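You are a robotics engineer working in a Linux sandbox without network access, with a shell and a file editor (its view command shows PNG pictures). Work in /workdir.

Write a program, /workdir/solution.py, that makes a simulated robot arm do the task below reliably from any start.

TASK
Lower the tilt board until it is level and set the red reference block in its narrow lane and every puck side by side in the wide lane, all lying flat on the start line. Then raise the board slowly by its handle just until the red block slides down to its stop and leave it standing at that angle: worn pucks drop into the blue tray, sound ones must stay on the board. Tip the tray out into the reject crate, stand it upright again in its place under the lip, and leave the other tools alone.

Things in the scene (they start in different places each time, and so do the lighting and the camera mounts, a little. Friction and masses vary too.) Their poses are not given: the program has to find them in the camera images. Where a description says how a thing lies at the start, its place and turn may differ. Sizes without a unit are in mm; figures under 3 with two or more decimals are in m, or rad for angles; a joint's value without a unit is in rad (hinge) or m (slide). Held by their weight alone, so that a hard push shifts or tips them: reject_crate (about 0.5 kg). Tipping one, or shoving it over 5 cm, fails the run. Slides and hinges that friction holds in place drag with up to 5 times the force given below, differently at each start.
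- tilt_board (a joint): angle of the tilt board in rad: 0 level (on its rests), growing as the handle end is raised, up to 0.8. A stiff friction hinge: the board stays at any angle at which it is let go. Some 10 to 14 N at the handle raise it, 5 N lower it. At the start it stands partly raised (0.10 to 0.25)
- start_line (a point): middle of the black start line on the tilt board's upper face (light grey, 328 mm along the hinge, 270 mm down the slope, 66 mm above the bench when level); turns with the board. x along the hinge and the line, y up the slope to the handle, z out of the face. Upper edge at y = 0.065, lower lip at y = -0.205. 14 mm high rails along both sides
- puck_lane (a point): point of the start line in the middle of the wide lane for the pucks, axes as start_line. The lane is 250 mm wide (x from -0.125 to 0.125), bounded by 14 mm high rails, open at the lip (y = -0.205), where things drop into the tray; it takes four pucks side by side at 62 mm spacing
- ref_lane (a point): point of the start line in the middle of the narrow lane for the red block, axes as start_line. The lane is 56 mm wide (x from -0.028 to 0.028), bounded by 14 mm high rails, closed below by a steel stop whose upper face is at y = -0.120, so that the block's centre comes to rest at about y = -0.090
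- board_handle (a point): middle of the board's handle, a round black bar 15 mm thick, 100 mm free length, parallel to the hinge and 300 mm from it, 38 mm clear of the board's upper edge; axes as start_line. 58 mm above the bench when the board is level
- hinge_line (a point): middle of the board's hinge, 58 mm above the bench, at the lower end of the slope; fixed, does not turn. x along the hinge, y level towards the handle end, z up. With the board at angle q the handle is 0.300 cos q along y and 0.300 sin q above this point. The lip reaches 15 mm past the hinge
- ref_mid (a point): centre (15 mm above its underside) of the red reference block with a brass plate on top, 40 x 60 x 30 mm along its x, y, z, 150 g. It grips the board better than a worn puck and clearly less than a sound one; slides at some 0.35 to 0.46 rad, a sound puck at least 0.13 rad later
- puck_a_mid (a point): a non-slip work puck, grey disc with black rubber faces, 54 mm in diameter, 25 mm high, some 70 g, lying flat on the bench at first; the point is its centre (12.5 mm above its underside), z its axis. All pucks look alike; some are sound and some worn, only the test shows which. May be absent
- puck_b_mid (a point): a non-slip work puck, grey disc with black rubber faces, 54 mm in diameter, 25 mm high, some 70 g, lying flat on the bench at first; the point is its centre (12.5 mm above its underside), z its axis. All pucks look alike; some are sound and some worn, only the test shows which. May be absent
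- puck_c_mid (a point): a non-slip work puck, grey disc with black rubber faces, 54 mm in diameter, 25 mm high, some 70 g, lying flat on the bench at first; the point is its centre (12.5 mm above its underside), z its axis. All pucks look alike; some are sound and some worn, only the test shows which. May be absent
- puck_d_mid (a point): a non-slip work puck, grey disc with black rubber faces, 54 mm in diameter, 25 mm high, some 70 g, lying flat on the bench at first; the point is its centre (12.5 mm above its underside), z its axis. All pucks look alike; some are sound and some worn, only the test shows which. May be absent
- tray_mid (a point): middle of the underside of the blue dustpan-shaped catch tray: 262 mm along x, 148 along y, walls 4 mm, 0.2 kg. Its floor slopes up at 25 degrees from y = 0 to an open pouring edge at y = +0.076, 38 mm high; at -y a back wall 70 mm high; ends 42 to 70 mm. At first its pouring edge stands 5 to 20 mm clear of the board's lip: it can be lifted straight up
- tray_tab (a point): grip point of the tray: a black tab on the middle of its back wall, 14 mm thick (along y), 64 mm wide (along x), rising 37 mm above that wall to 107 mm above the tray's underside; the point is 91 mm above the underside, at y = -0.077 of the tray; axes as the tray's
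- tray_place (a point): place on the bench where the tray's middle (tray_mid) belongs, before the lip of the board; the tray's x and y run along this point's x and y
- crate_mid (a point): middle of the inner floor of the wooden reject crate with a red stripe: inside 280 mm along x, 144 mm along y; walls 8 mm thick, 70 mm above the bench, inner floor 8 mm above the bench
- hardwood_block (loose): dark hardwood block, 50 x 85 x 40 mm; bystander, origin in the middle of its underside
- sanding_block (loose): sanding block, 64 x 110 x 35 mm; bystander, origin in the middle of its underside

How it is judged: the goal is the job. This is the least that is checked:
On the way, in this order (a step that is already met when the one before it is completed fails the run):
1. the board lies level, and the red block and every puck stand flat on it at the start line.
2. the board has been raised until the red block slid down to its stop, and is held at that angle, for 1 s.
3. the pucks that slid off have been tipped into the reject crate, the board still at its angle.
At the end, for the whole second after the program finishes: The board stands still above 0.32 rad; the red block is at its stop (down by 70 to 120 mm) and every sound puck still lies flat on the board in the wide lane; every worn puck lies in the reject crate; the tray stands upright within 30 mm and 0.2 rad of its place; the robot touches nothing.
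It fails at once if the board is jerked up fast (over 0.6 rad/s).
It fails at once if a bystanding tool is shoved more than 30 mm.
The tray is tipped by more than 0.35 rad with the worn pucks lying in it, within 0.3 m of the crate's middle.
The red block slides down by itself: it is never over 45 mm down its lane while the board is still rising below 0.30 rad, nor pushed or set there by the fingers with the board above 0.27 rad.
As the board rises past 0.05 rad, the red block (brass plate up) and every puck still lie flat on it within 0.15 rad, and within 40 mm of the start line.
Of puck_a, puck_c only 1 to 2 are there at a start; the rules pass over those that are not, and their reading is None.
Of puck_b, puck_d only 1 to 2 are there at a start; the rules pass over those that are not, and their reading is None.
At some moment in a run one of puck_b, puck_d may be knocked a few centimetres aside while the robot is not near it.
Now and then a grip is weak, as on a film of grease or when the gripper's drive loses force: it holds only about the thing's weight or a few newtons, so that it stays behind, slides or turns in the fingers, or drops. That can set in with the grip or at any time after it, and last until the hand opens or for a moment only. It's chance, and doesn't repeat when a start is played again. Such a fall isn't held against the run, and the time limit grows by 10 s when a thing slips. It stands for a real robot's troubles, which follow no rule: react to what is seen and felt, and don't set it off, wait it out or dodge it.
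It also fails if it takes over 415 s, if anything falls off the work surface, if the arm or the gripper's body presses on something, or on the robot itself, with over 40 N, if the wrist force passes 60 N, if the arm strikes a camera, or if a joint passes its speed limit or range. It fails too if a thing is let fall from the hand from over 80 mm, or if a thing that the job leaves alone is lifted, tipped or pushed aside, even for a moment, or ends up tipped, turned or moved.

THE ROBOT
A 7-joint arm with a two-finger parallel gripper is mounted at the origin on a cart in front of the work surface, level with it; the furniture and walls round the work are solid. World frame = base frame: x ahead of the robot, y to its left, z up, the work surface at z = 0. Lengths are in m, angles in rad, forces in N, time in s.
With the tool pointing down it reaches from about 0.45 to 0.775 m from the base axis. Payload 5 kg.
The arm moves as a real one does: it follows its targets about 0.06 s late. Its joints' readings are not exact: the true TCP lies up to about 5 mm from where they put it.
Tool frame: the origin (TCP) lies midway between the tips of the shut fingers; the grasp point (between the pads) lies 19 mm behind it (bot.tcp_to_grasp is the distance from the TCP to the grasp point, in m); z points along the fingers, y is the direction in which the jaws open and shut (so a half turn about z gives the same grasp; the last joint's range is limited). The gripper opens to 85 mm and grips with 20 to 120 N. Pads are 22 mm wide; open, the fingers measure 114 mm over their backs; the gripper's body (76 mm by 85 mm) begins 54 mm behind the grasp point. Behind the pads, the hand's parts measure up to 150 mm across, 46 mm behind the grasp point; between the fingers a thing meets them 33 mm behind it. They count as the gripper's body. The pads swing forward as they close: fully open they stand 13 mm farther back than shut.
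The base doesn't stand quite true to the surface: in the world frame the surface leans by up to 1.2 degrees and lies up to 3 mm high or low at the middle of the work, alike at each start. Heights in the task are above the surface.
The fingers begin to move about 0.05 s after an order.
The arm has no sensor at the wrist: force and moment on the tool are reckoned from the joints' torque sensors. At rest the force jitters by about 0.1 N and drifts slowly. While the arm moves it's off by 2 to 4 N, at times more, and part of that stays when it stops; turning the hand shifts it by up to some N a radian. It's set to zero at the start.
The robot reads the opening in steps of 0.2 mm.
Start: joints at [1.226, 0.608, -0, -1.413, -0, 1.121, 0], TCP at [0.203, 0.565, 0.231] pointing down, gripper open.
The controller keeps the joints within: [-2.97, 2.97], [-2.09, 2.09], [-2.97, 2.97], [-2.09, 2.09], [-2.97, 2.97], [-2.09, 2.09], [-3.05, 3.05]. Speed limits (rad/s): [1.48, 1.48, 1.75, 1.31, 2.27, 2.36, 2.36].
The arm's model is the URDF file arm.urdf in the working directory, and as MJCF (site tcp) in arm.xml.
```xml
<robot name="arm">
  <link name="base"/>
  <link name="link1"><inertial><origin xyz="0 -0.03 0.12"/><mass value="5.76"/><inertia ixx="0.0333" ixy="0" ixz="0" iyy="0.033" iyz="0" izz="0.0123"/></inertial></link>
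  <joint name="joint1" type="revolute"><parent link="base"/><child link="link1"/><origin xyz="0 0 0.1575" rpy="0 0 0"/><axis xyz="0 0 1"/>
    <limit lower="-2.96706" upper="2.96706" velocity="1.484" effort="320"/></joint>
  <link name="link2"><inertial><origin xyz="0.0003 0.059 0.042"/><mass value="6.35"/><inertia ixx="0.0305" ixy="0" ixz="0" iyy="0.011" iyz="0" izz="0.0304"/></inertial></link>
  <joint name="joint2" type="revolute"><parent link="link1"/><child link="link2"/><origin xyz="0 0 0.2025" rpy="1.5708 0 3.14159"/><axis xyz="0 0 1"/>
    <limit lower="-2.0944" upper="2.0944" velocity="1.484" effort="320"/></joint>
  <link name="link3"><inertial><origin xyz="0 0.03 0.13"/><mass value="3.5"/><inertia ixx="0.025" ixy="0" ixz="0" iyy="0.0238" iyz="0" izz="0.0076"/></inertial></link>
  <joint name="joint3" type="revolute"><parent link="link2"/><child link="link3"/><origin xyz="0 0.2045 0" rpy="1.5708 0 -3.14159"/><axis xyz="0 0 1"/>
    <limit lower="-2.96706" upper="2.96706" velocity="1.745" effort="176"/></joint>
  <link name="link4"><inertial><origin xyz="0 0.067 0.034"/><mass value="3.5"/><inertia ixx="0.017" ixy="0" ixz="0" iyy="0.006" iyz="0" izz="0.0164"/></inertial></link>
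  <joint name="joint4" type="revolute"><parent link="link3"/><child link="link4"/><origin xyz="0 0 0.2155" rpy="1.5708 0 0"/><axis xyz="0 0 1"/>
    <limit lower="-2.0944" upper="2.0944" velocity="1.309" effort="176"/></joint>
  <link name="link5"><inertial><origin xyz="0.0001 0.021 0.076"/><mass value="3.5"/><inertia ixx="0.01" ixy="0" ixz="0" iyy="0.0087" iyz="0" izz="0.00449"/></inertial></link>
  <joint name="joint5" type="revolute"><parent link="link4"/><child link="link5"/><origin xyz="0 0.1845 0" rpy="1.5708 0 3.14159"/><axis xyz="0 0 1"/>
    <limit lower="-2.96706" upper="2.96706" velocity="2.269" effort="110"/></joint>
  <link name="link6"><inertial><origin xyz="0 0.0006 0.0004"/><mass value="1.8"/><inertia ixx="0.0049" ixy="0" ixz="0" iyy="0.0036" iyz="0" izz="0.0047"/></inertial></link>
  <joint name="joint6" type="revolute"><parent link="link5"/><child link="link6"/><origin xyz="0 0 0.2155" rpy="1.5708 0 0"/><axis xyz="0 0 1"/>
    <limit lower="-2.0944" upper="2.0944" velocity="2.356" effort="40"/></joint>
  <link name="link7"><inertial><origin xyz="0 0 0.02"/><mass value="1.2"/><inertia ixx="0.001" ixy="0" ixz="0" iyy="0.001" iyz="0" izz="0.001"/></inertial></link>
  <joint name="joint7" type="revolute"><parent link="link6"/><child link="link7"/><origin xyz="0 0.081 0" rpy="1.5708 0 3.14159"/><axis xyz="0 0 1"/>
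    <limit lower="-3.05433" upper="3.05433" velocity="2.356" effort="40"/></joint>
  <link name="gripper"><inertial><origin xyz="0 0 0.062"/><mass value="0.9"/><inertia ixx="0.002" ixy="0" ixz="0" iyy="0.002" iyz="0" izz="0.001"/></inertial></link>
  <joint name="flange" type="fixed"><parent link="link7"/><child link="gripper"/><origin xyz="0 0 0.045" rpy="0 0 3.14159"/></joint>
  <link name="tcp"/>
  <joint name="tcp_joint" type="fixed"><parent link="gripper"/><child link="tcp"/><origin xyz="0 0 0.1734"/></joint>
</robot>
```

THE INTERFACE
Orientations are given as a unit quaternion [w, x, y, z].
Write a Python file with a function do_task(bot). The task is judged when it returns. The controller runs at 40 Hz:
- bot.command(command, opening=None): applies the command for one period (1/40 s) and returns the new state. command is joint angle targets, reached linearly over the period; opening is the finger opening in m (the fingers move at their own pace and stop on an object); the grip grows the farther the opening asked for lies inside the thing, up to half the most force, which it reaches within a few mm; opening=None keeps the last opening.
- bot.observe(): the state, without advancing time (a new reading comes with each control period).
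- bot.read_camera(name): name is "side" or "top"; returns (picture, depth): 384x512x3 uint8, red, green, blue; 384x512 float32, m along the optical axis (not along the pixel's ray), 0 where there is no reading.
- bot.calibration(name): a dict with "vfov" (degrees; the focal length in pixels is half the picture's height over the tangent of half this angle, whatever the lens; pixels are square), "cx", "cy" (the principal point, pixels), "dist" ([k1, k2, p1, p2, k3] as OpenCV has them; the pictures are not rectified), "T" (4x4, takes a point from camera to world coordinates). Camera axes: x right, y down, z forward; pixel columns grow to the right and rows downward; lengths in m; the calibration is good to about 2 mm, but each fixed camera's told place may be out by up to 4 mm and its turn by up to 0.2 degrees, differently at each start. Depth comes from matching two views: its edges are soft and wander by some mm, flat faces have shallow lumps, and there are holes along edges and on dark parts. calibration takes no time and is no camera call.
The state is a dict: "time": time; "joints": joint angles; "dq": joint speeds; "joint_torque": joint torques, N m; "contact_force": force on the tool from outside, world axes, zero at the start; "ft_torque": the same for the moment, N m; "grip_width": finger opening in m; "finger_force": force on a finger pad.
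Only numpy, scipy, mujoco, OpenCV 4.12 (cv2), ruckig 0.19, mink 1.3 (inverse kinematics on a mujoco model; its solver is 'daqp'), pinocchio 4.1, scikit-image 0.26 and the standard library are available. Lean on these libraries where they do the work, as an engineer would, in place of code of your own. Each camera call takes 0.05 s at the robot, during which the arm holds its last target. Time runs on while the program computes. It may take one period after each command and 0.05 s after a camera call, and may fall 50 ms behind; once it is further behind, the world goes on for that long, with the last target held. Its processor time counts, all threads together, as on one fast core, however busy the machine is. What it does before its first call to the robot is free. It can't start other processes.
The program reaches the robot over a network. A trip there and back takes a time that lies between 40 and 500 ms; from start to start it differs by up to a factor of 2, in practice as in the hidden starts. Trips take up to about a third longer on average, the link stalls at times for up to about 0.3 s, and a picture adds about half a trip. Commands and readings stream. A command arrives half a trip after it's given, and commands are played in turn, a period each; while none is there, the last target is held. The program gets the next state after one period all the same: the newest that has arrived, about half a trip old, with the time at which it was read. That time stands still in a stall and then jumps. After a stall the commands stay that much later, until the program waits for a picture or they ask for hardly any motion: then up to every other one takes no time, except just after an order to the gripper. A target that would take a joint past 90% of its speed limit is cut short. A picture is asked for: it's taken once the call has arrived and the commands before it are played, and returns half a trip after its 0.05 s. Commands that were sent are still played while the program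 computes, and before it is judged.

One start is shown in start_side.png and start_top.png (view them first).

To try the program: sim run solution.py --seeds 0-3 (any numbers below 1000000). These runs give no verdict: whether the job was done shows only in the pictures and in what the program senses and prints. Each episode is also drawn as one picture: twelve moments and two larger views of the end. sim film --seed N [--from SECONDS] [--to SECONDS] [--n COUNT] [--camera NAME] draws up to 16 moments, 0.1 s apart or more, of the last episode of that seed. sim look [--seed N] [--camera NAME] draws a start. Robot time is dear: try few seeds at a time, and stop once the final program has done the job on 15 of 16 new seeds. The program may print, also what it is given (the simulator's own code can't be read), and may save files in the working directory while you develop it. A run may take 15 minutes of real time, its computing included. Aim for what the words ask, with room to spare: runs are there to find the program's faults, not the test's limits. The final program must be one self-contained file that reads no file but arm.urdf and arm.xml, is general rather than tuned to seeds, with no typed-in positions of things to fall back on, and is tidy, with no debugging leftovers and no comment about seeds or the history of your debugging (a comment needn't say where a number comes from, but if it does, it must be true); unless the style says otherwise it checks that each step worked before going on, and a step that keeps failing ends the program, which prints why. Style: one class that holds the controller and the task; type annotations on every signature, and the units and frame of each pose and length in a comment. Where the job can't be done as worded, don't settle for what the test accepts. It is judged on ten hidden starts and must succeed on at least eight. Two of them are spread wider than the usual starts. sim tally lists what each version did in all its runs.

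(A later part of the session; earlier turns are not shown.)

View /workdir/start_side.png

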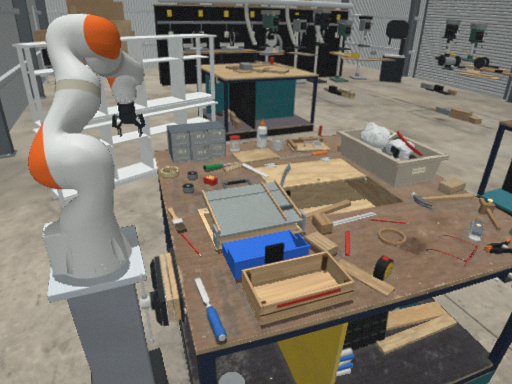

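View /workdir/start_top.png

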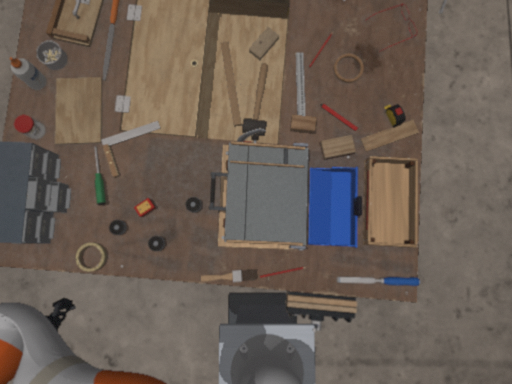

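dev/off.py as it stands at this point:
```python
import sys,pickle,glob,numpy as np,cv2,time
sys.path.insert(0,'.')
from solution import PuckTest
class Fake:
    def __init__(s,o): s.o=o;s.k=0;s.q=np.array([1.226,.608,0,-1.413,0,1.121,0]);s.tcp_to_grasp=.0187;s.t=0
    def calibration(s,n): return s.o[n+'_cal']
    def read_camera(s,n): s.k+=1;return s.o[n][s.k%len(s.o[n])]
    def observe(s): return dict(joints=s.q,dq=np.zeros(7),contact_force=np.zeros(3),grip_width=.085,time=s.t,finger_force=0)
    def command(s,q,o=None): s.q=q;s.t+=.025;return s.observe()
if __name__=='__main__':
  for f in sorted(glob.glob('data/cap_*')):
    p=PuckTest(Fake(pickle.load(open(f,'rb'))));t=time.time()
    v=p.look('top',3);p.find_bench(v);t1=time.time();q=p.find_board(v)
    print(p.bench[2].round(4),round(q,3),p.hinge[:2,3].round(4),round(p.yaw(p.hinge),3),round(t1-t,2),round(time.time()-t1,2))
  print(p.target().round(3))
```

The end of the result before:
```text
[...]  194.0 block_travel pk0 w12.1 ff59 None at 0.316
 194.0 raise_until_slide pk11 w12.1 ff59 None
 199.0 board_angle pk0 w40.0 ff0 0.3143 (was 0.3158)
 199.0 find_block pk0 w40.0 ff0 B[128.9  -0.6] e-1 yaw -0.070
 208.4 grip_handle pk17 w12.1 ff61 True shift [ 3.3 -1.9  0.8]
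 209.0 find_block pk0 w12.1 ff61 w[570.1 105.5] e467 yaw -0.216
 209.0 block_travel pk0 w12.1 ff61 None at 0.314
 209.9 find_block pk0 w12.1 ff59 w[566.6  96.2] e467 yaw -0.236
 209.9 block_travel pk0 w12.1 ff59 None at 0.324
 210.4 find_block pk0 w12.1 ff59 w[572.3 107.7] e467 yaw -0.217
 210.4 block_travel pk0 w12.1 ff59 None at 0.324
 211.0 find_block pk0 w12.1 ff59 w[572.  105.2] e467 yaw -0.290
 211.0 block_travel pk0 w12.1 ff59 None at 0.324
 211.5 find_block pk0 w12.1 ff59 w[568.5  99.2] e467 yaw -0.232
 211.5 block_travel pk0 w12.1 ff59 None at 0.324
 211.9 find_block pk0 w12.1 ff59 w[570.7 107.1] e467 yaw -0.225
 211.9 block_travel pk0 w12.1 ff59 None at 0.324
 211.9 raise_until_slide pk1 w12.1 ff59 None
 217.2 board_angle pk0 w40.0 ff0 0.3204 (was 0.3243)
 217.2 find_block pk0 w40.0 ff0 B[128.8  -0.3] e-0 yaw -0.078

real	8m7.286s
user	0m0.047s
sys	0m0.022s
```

```bash
cd /workdir; wc -l solution.py; cat > dev/tr.py <<'E'
import pickle,sys,numpy as np
from off import *
np.set_printoptions(precision=1,suppress=True,linewidth=200)
r=pickle.load(open(f'data/run_{sys.argv[1]}.pkl','rb'));S=np.array(r['states'])
p=PuckTest(Fake(r));p.bench=r['pics'][-1][6]
o=-1;k=0
for s in S:
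    if s[6]>=0:o=s[6]
    if float(sys.argv[2])<s[0]<float(sys.argv[3]):
        k+=1
        if k%int(sys.argv[4])==0: print('%.2f'%s[0],'F',s[1:4],'w %.1f ff %.1f cmd %.1f'%(s[4]*1e3,s[5],o*1e3),p.tool_at(s[7:14])[:3,3]*1e3,'cz %.1f'%(p.tool_at(s[14:21])[2,3]*1e3))
E
python3 dev/tr.py 4286_357 52 60 8; echo; python3 dev/tr.py 4286_357 72 75.5 3; echo;  python3 dev/tr.py 4286_357 87.5 98 7
```

View /workdir/pics/film_11_1.png

```text
959 solution.py
52.21 F [ 1.1 -0.8  1.8] w 82.0 ff 0.0 cmd 82.0 [572.4 434.7  17.5] cz 15.6
52.39 F [ 1.1 -0.8  1.8] w 82.0 ff 0.0 cmd 82.0 [572.4 434.7  17.5] cz 9.2
52.59 F [ 1.4 -1.2  2.7] w 82.0 ff 0.0 cmd 82.0 [572.6 435.   15.5] cz 6.6
52.78 F [0.4 0.5 0.9] w 82.0 ff 0.0 cmd 52.0 [572.9 435.9   9.3] cz 6.6
53.00 F [-0.3  0.7  0.6] w 80.6 ff 0.0 cmd 52.0 [573.  436.3   6.6] cz 6.6
53.20 F [-0.4  1.1  3.1] w 58.7 ff 66.0 cmd 52.0 [573.3 436.4   6.9] cz 6.6
53.40 F [-0.5  0.9  5.9] w 58.7 ff 66.5 cmd 52.0 [573.2 436.4   6.9] cz 6.6
53.60 F [-0.4  0.9  5.7] w 58.7 ff 66.5 cmd 52.0 [573.2 436.4   6.9] cz 10.3
53.78 F [0.7 1.9 2. ] w 58.7 ff 66.1 cmd 52.0 [573.2 436.4   6.9] cz 26.4
53.96 F [ 0.3  1.2 -2.8] w 58.7 ff 65.6 cmd 52.0 [572.8 435.8   9. ] cz 42.5
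54.22 F [-0.5  2.6 -2.8] w 58.7 ff 65.5 cmd 52.0 [571.9 433.7  24.3] cz 46.2
54.38 F [-0.3  0.  -1.9] w 58.7 ff 65.6 cmd 52.0 [571.2 431.9  38.7] cz 46.2
54.59 F [-0.7 -0.  -2.5] w 58.7 ff 65.6 cmd 52.0 [570.8 430.8  46.1] cz 46.2
54.81 F [-0.3 -0.1 -3.3] w 58.7 ff 65.6 cmd 52.0 [570.7 430.7  46.1] cz 53.8
55.00 F [-0.1  0.1 -3.5] w 58.7 ff 65.6 cmd 52.0 [570.6 430.7  46.1] cz 88.8
55.19 F [-1.1  2.7 -4.9] w 58.7 ff 65.6 cmd 52.0 [570.5 430.6  56.2] cz 126.3
55.37 F [-0.1  0.8 -2.8] w 58.7 ff 65.6 cmd 52.0 [570.6 430.7  87.9] cz 136.8
55.60 F [ 0.7  2.  -4.7] w 58.7 ff 65.5 cmd 52.0 [570.5 430.6 121. ] cz 136.8
55.79 F [ 0.3  1.1 -0.7] w 58.7 ff 65.5 cmd 52.0 [570.8 430.8 136.6] cz 136.8
56.00 F [ 0.5  2.2 -1.3] w 58.7 ff 65.5 cmd 52.0 [572.4 426.6 136.7] cz 136.8
56.20 F [-1.3  3.9 -1.1] w 58.7 ff 65.6 cmd 52.0 [584.9 398.1 136.7] cz 136.8
56.39 F [-1.4 -0.5 -2.8] w 58.7 ff 65.6 cmd 52.0 [603.7 355.1 136.8] cz 136.8
56.61 F [-1.3 -0.2 -2.8] w 58.7 ff 65.6 cmd 52.0 [625.2 306.  136.8] cz 136.8
56.81 F [-1.4 -2.1 -1.4] w 58.7 ff 65.6 cmd 52.0 [644.9 260.8 136.8] cz 136.8
56.99 F [-5.1  0.9 -2.7] w 58.7 ff 65.6 cmd 52.0 [662.2 221.1 136.8] cz 136.8
57.18 F [-5.3  2.1 -2.9] w 58.7 ff 65.6 cmd 52.0 [681.2 177.7 136.8] cz 136.8
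57.32 F [-3.5  0.9 -2.4] w 58.7 ff 65.6 cmd 52.0 [693.2 150.1 136.8] cz 129.5
57.61 F [-6.1  3.6 -0.5] w 58.7 ff 65.6 cmd 52.0 [702.4 129.  136.7] cz 107.7
57.80 F [-4.5  3.2  0.1] w 58.7 ff 65.6 cmd 52.0 [702.6 129.1 129. ] cz 102.6
58.00 F [-7.2  1.7 -2.7] w 58.7 ff 65.6 cmd 52.0 [702.3 129.1 107.3] cz 102.6
58.20 F [-7.1  1.5 -0.6] w 58.7 ff 65.6 cmd 58.7 [702.3 129.  102.4] cz 102.6
58.41 F [-7.   1.8 -0.8] w 58.7 ff 65.6 cmd 58.7 [702.4 129.1 102.5] cz 102.6
58.55 F [-7.   1.8 -0.9] w 58.7 ff 65.6 cmd 58.7 [702.4 129.1 102.5] cz 102.6
58.81 F [-7.   1.6 -0.8] w 58.9 ff 56.1 cmd 58.7 [702.4 129.1 102.5] cz 102.6
59.01 F [-6.9  1.8 -1.1] w 58.9 ff 56.1 cmd 61.3 [702.4 129.1 102.5] cz 102.6
59.15 F [-7.   1.8 -0.9] w 58.9 ff 56.1 cmd 61.3 [702.4 129.1 102.5] cz 102.6
59.38 F [-7.2  1.9  0.8] w 61.2 ff 0.0 cmd 61.3 [702.5 129.1 102.6] cz 102.6
59.58 F [-6.8  2.   0.7] w 61.4 ff 0.0 cmd 61.3 [702.5 129.1 102.6] cz 102.6
59.81 F [-6.8  1.8  0.6] w 61.4 ff 0.0 cmd 78.0 [702.5 129.1 102.6] cz 102.6
59.98 F [-7.   1.9  0.7] w 61.4 ff 0.0 cmd 78.0 [702.5 129.1 102.6] cz 102.6

72.07 F [-3.7  0.9 -0.2] w 76.0 ff 0.0 cmd 76.0 [456.2 329.6  12.1] cz 10.9
72.17 F [-3.7  1.1 -0. ] w 76.0 ff 0.0 cmd 76.0 [456.2 329.6  12.1] cz 9.1
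72.22 F [-3.9  1.  -0. ] w 76.0 ff 0.0 cmd 76.0 [456.2 329.6  12.1] cz 7.2
72.28 F [-3.9  1.1 -0.1] w 76.0 ff 0.0 cmd 76.0 [456.2 329.6  12.1] cz 5.6
72.38 F [-3.6  1.5  0.2] w 76.0 ff 0.0 cmd 76.0 [456.2 329.6  11.8] cz 4.9
72.47 F [-4.5  1.5  0.9] w 76.0 ff 0.0 cmd 76.0 [456.2 329.7  10.6] cz 4.8
72.55 F [-4.1  1.2  1.6] w 76.0 ff 0.0 cmd 46.0 [456.2 329.6   8.8] cz 4.8
72.57 F [-3.9  1.4  1.8] w 76.0 ff 0.0 cmd 46.0 [456.2 329.6   8.3] cz 4.8
72.64 F [-3.6  0.6  1.4] w 76.0 ff 0.0 cmd 46.0 [456.2 329.6   6.5] cz 4.8
72.78 F [-3.4  0.7  1.4] w 76.0 ff 0.0 cmd 46.0 [456.1 329.6   4.9] cz 4.8
72.81 F [-3.4  0.7  1.5] w 76.0 ff 0.0 cmd 46.0 [456.2 329.6   4.9] cz 4.8
72.87 F [-3.2  0.5  1.6] w 73.6 ff 0.0 cmd 46.0 [456.2 329.6   4.8] cz 4.8
72.98 F [-3.5  0.6  1.6] w 57.2 ff 0.0 cmd 46.0 [456.1 329.6   4.8] cz 4.8
73.08 F [-8.2 -3.3 19.6] w 52.1 ff 59.5 cmd 46.0 [456.2 329.7   5.2] cz 4.8
73.15 F [-8.  -3.2 20. ] w 52.1 ff 59.5 cmd 46.0 [456.2 329.7   5.2] cz 4.8
73.17 F [-8.  -3.2 20. ] w 52.1 ff 59.5 cmd 46.0 [456.2 329.6   5.2] cz 4.8
73.25 F [-4.1  0.6  3.5] w 51.9 ff 65.1 cmd 46.0 [456.2 329.6   5. ] cz 4.8
73.36 F [-3.5 -0.   0.4] w 53.8 ff 4.3 cmd 46.0 [456.2 329.6   4.9] cz 4.8
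73.42 F [-3.3 -0.2  0.9] w 53.8 ff 4.2 cmd 46.0 [456.1 329.6   4.8] cz 4.8
73.50 F [-3.4  0.   0.7] w 53.8 ff 4.0 cmd 46.0 [456.2 329.6   4.9] cz 4.8
73.58 F [-3.3 -0.1  0.7] w 53.8 ff 4.0 cmd 46.0 [456.1 329.6   4.8] cz 4.9
73.67 F [-3.4 -0.   0.7] w 53.8 ff 4.0 cmd 46.0 [456.2 329.6   4.8] cz 5.8
73.69 F [-3.4 -0.   0.8] w 53.8 ff 4.0 cmd 46.0 [456.2 329.6   4.8] cz 8.5
73.82 F [-3.5 -0.1  0.7] w 53.8 ff 4.0 cmd 46.0 [456.2 329.6   4.9] cz 13.4
73.90 F [-3.2 -0.1  0.5] w 53.8 ff 4.0 cmd 46.0 [456.2 329.6   4.8] cz 20.0
73.97 F [-3.2 -0.2  0.4] w 53.8 ff 4.0 cmd 46.0 [456.1 329.6   4.8] cz 27.3
74.04 F [-3.7  0.2  0.1] w 53.8 ff 3.9 cmd 46.0 [456.1 329.6   5.1] cz 34.2
74.12 F [-3.6  0.8 -1.3] w 53.8 ff 3.6 cmd 46.0 [456.1 329.5   7. ] cz 39.7
74.20 F [-4.6  0.5 -0.9] w 53.8 ff 2.9 cmd 46.0 [456.1 329.5  10.8] cz 43.2
74.27 F [-4.1 -1.1 -0.8] w 53.8 ff 2.2 cmd 46.0 [456.1 329.5  15.9] cz 44.6
74.33 F [-4.1  2.4 -0.3] w 52.9 ff 0.8 cmd 46.0 [456.1 329.5  22.1] cz 44.8
74.39 F [-5.   1.9 -0.6] w 46.3 ff 0.0 cmd 46.0 [456.2 329.6  27.8] cz 44.8
74.50 F [-5.4  1.  -1. ] w 46.0 ff 0.0 cmd 46.0 [456.2 329.7  37.3] cz 44.8
74.58 F [-6.2  0.2 -1.6] w 46.0 ff 0.0 cmd 46.0 [456.2 329.6  41.8] cz 44.8
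74.58 F [-6.2  0.2 -1.6] w 46.0 ff 0.0 cmd 46.0 [456.2 329.6  41.8] cz 44.8
74.65 F [-5.3  0.8 -1. ] w 46.0 ff 0.0 cmd 46.0 [456.3 329.7  44.2] cz 44.8
74.78 F [-5.9  0.3 -0.7] w 46.0 ff 0.0 cmd 76.0 [456.2 329.6  44.9] cz 44.8
74.83 F [-5.9  0.2 -0.5] w 46.0 ff 0.0 cmd 76.0 [456.2 329.6  44.9] cz 44.8
74.90 F [-5.7  0.3 -0.4] w 46.0 ff 0.0 cmd 76.0 [456.2 329.6  44.9] cz 44.8
75.02 F [-6.   0.2 -0.4] w 46.0 ff 0.0 cmd 76.0 [456.2 329.6  44.8] cz 44.8
75.05 F [-6.   0.2 -0.4] w 46.0 ff 0.0 cmd 76.0 [456.2 329.6  44.9] cz 44.8
75.12 F [-5.8  0.1 -0.4] w 46.0 ff 0.0 cmd 76.0 [456.2 329.6  44.8] cz 44.8
75.24 F [-5.7  0.3 -0.4] w 60.3 ff 0.0 cmd 76.0 [456.2 329.6  44.8] cz 44.8
75.30 F [-5.8  0.2 -0.4] w 68.7 ff 0.0 cmd 76.0 [456.2 329.6  44.9] cz 44.8
75.38 F [-5.7  0.4 -0.5] w 75.8 ff 0.0 cmd 76.0 [456.2 329.6  44.8] cz 44.9
75.47 F [-5.8  0.2 -0.4] w 76.0 ff 0.0 cmd 76.0 [456.2 329.6  44.8] cz 45.6

87.65 F [-5.   1.2  0.6] w 76.0 ff 0.0 cmd 46.0 [456.2 329.3   9.4] cz 4.8
87.88 F [-6.   2.2  0.9] w 76.0 ff 0.0 cmd 46.0 [456.1 329.2   4.9] cz 4.8
88.04 F [-6.4  2.3  1.1] w 65.6 ff 0.0 cmd 46.0 [456.1 329.2   4.8] cz 4.8
88.19 F [-10.6  -0.6  19.2] w 52.1 ff 59.5 cmd 46.0 [456.1 329.3   5.2] cz 4.8
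88.32 F [-5.3  2.8 -0.2] w 51.9 ff 64.8 cmd 46.0 [456.2 329.3   5.2] cz 4.8
88.53 F [-6.   2.1  0.5] w 53.2 ff 21.0 cmd 46.0 [456.1 329.2   4.8] cz 4.8
88.74 F [-5.9  2.1  0.5] w 53.2 ff 20.9 cmd 46.0 [456.1 329.2   4.8] cz 5.3
88.93 F [-5.9  2.2  0.4] w 53.2 ff 20.9 cmd 46.0 [456.1 329.2   4.8] cz 13.4
89.07 F [-6.   2.   0.5] w 53.2 ff 20.9 cmd 46.0 [456.1 329.2   4.9] cz 29.7
89.26 F [-5.9  1.7  0.1] w 53.2 ff 20.9 cmd 46.0 [456.  329.2   8.9] cz 42.3
89.45 F [-6.   2.3  0.2] w 53.2 ff 20.9 cmd 46.0 [456.1 329.2  24.5] cz 44.8
89.59 F [-5.4  2.1 -0.6] w 53.2 ff 20.9 cmd 46.0 [456.1 329.3  37.3] cz 44.8
89.80 F [-4.2  2.1 -0. ] w 53.2 ff 20.9 cmd 46.0 [456.2 329.3  44.8] cz 44.8
89.93 F [-4.8  2.  -0.6] w 53.2 ff 20.9 cmd 46.0 [456.1 329.2  44.8] cz 48.3
90.14 F [-4.7  2.  -0.7] w 53.2 ff 20.9 cmd 46.0 [456.1 329.2  44.9] cz 72.0
90.33 F [-5.7  0.9 -2.4] w 53.2 ff 20.9 cmd 46.0 [455.9 329.1  48.2] cz 109.7
90.52 F [-4.7  0.3 -2.3] w 53.2 ff 20.9 cmd 46.0 [455.9 329.1  71.5] cz 133.4
90.68 F [-3.5  2.  -1. ] w 53.2 ff 20.9 cmd 46.0 [456.1 329.2 105.5] cz 136.8
90.84 F [-5.4  1.9  1.7] w 53.2 ff 20.9 cmd 46.0 [456.3 329.3 130.4] cz 136.8
91.02 F [-4.5  2.2 -0.8] w 53.2 ff 20.9 cmd 46.0 [456.2 329.3 137. ] cz 136.8
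91.15 F [-5.   3.3  0.3] w 53.2 ff 20.9 cmd 46.0 [457.1 327.6 136.8] cz 136.8
91.38 F [-5.6  3.4  0.3] w 53.2 ff 20.9 cmd 46.0 [467.2 310.5 136.8] cz 136.8
91.53 F [-4.3  0.6  0.2] w 53.2 ff 20.9 cmd 46.0 [484.5 281.3 136.8] cz 136.8
91.71 F [-4.6  1.1 -0.9] w 53.2 ff 20.9 cmd 46.0 [506.6 243.9 136.8] cz 136.8
91.89 F [-4.6  2.  -1.3] w 53.2 ff 20.9 cmd 46.0 [529.7 204.9 136.8] cz 136.8
92.06 F [-4.8  0.1 -1.6] w 53.2 ff 20.9 cmd 46.0 [550.5 169.7 136.8] cz 136.4
92.24 F [-5.6  1.4 -1.1] w 53.2 ff 20.9 cmd 46.0 [566.7 142.3 136.8] cz 123.5
92.42 F [-4.5  1.1 -0.3] w 53.2 ff 20.9 cmd 46.0 [570.5 136.  136.8] cz 104.3
92.58 F [-4.5  1.2  1.5] w 53.2 ff 20.9 cmd 46.0 [570.6 136.1 133.3] cz 100.8
92.78 F [-4.7  0.4 -2.1] w 53.2 ff 20.9 cmd 46.0 [570.5 136.1 112.7] cz 100.8
92.93 F [-4.9  0.5 -1.6] w 53.2 ff 20.9 cmd 46.0 [570.2 136.  101.3] cz 100.8
93.12 F [-5.   0.5 -0.3] w 53.2 ff 20.9 cmd 53.2 [570.4 136.1 100.8] cz 100.8
93.27 F [-4.7  0.7 -0.2] w 53.2 ff 20.9 cmd 53.2 [570.4 136.1 100.8] cz 100.8
93.42 F [-4.8  0.6 -0.3] w 53.2 ff 20.9 cmd 53.2 [570.4 136.1 100.8] cz 100.8
93.65 F [-4.7  0.5 -0.3] w 53.2 ff 19.9 cmd 53.2 [570.5 136.1 100.8] cz 100.8
93.78 F [-4.9  0.5 -0.4] w 53.2 ff 19.9 cmd 53.2 [570.4 136.1 100.8] cz 100.8
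93.99 F [-5.   0.5 -0.3] w 53.2 ff 19.9 cmd 53.8 [570.4 136.1 100.8] cz 100.8
94.15 F [-5.   0.2 -0.4] w 53.2 ff 19.9 cmd 53.8 [570.4 136.1 100.8] cz 100.8
94.36 F [-5.   0.3 -0.3] w 53.8 ff 3.6 cmd 53.8 [570.4 136.1 100.8] cz 100.8
94.53 F [-4.9  0.3 -0.3] w 53.8 ff 3.6 cmd 53.8 [570.4 136.1 100.8] cz 100.8
94.67 F [-4.8  0.5 -0.2] w 53.8 ff 3.6 cmd 53.8 [570.4 136.1 100.8] cz 100.8
94.88 F [-4.8  0.4 -0.4] w 53.8 ff 3.6 cmd 53.8 [570.4 136.1 100.8] cz 99.5
95.06 F [-4.7  0.3 -0.1] w 53.8 ff 3.6 cmd 53.8 [570.4 136.1 100.8] cz 95.6
95.22 F [-4.8  0.4  0.1] w 53.8 ff 3.6 cmd 53.8 [570.4 136.1 100.1] cz 91.2
95.40 F [-5.7 -0.4  0.1] w 53.8 ff 3.6 cmd 53.8 [570.4 136.1  96.7] cz 86.9
95.58 F [-6.9 -1.6 -0.7] w 53.8 ff 3.6 cmd 53.8 [570.4 136.1  92.4] cz 82.5
95.74 F [-5.5 -1.1 -2.3] w 53.8 ff 3.6 cmd 53.8 [570.4 136.1  88.6] cz 78.2
95.92 F [-5.4 -0.9 -0.5] w 53.8 ff 3.6 cmd 53.8 [570.4 136.1  84.3] cz 73.9
96.03 F [-5.6 -0.1 -1.5] w 53.8 ff 3.6 cmd 53.8 [570.4 136.1  81.6] cz 70.5
96.23 F [-6.4 -1.6 -1.4] w 53.8 ff 3.6 cmd 53.8 [570.4 136.1  76.4] cz 69.8
96.46 F [-5.5  0.8 -0.4] w 53.8 ff 3.6 cmd 53.8 [570.4 136.1  71.3] cz 69.8
96.61 F [-7.4  0.8  7.5] w 53.8 ff 4.0 cmd 53.8 [570.5 136.1  70. ] cz 69.8
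96.81 F [-7.5  0.8  7.3] w 53.8 ff 4.0 cmd 72.0 [570.5 136.1  70. ] cz 69.8
96.97 F [-7.4  0.6  7.4] w 53.8 ff 4.0 cmd 72.0 [570.5 136.1  70. ] cz 69.8
97.16 F [-6.2  0.9  0.4] w 71.9 ff 0.0 cmd 72.0 [570.5 136.1  69.9] cz 69.9
97.33 F [-6.2  0.9  0.6] w 71.9 ff 0.0 cmd 72.0 [570.4 136.1  69.9] cz 75.7
97.50 F [-6.   1.   0.6] w 71.9 ff 0.0 cmd 72.0 [570.4 136.1  69.9] cz 96.6
97.67 F [-5.4 -0.2  0.5] w 71.9 ff 0.0 cmd 72.0 [570.4 136.1  73. ] cz 115.8
97.83 F [-5.5  0.8 -1.7] w 71.9 ff 0.0 cmd 72.0 [570.2 136.1  82.9] cz 119.8
```

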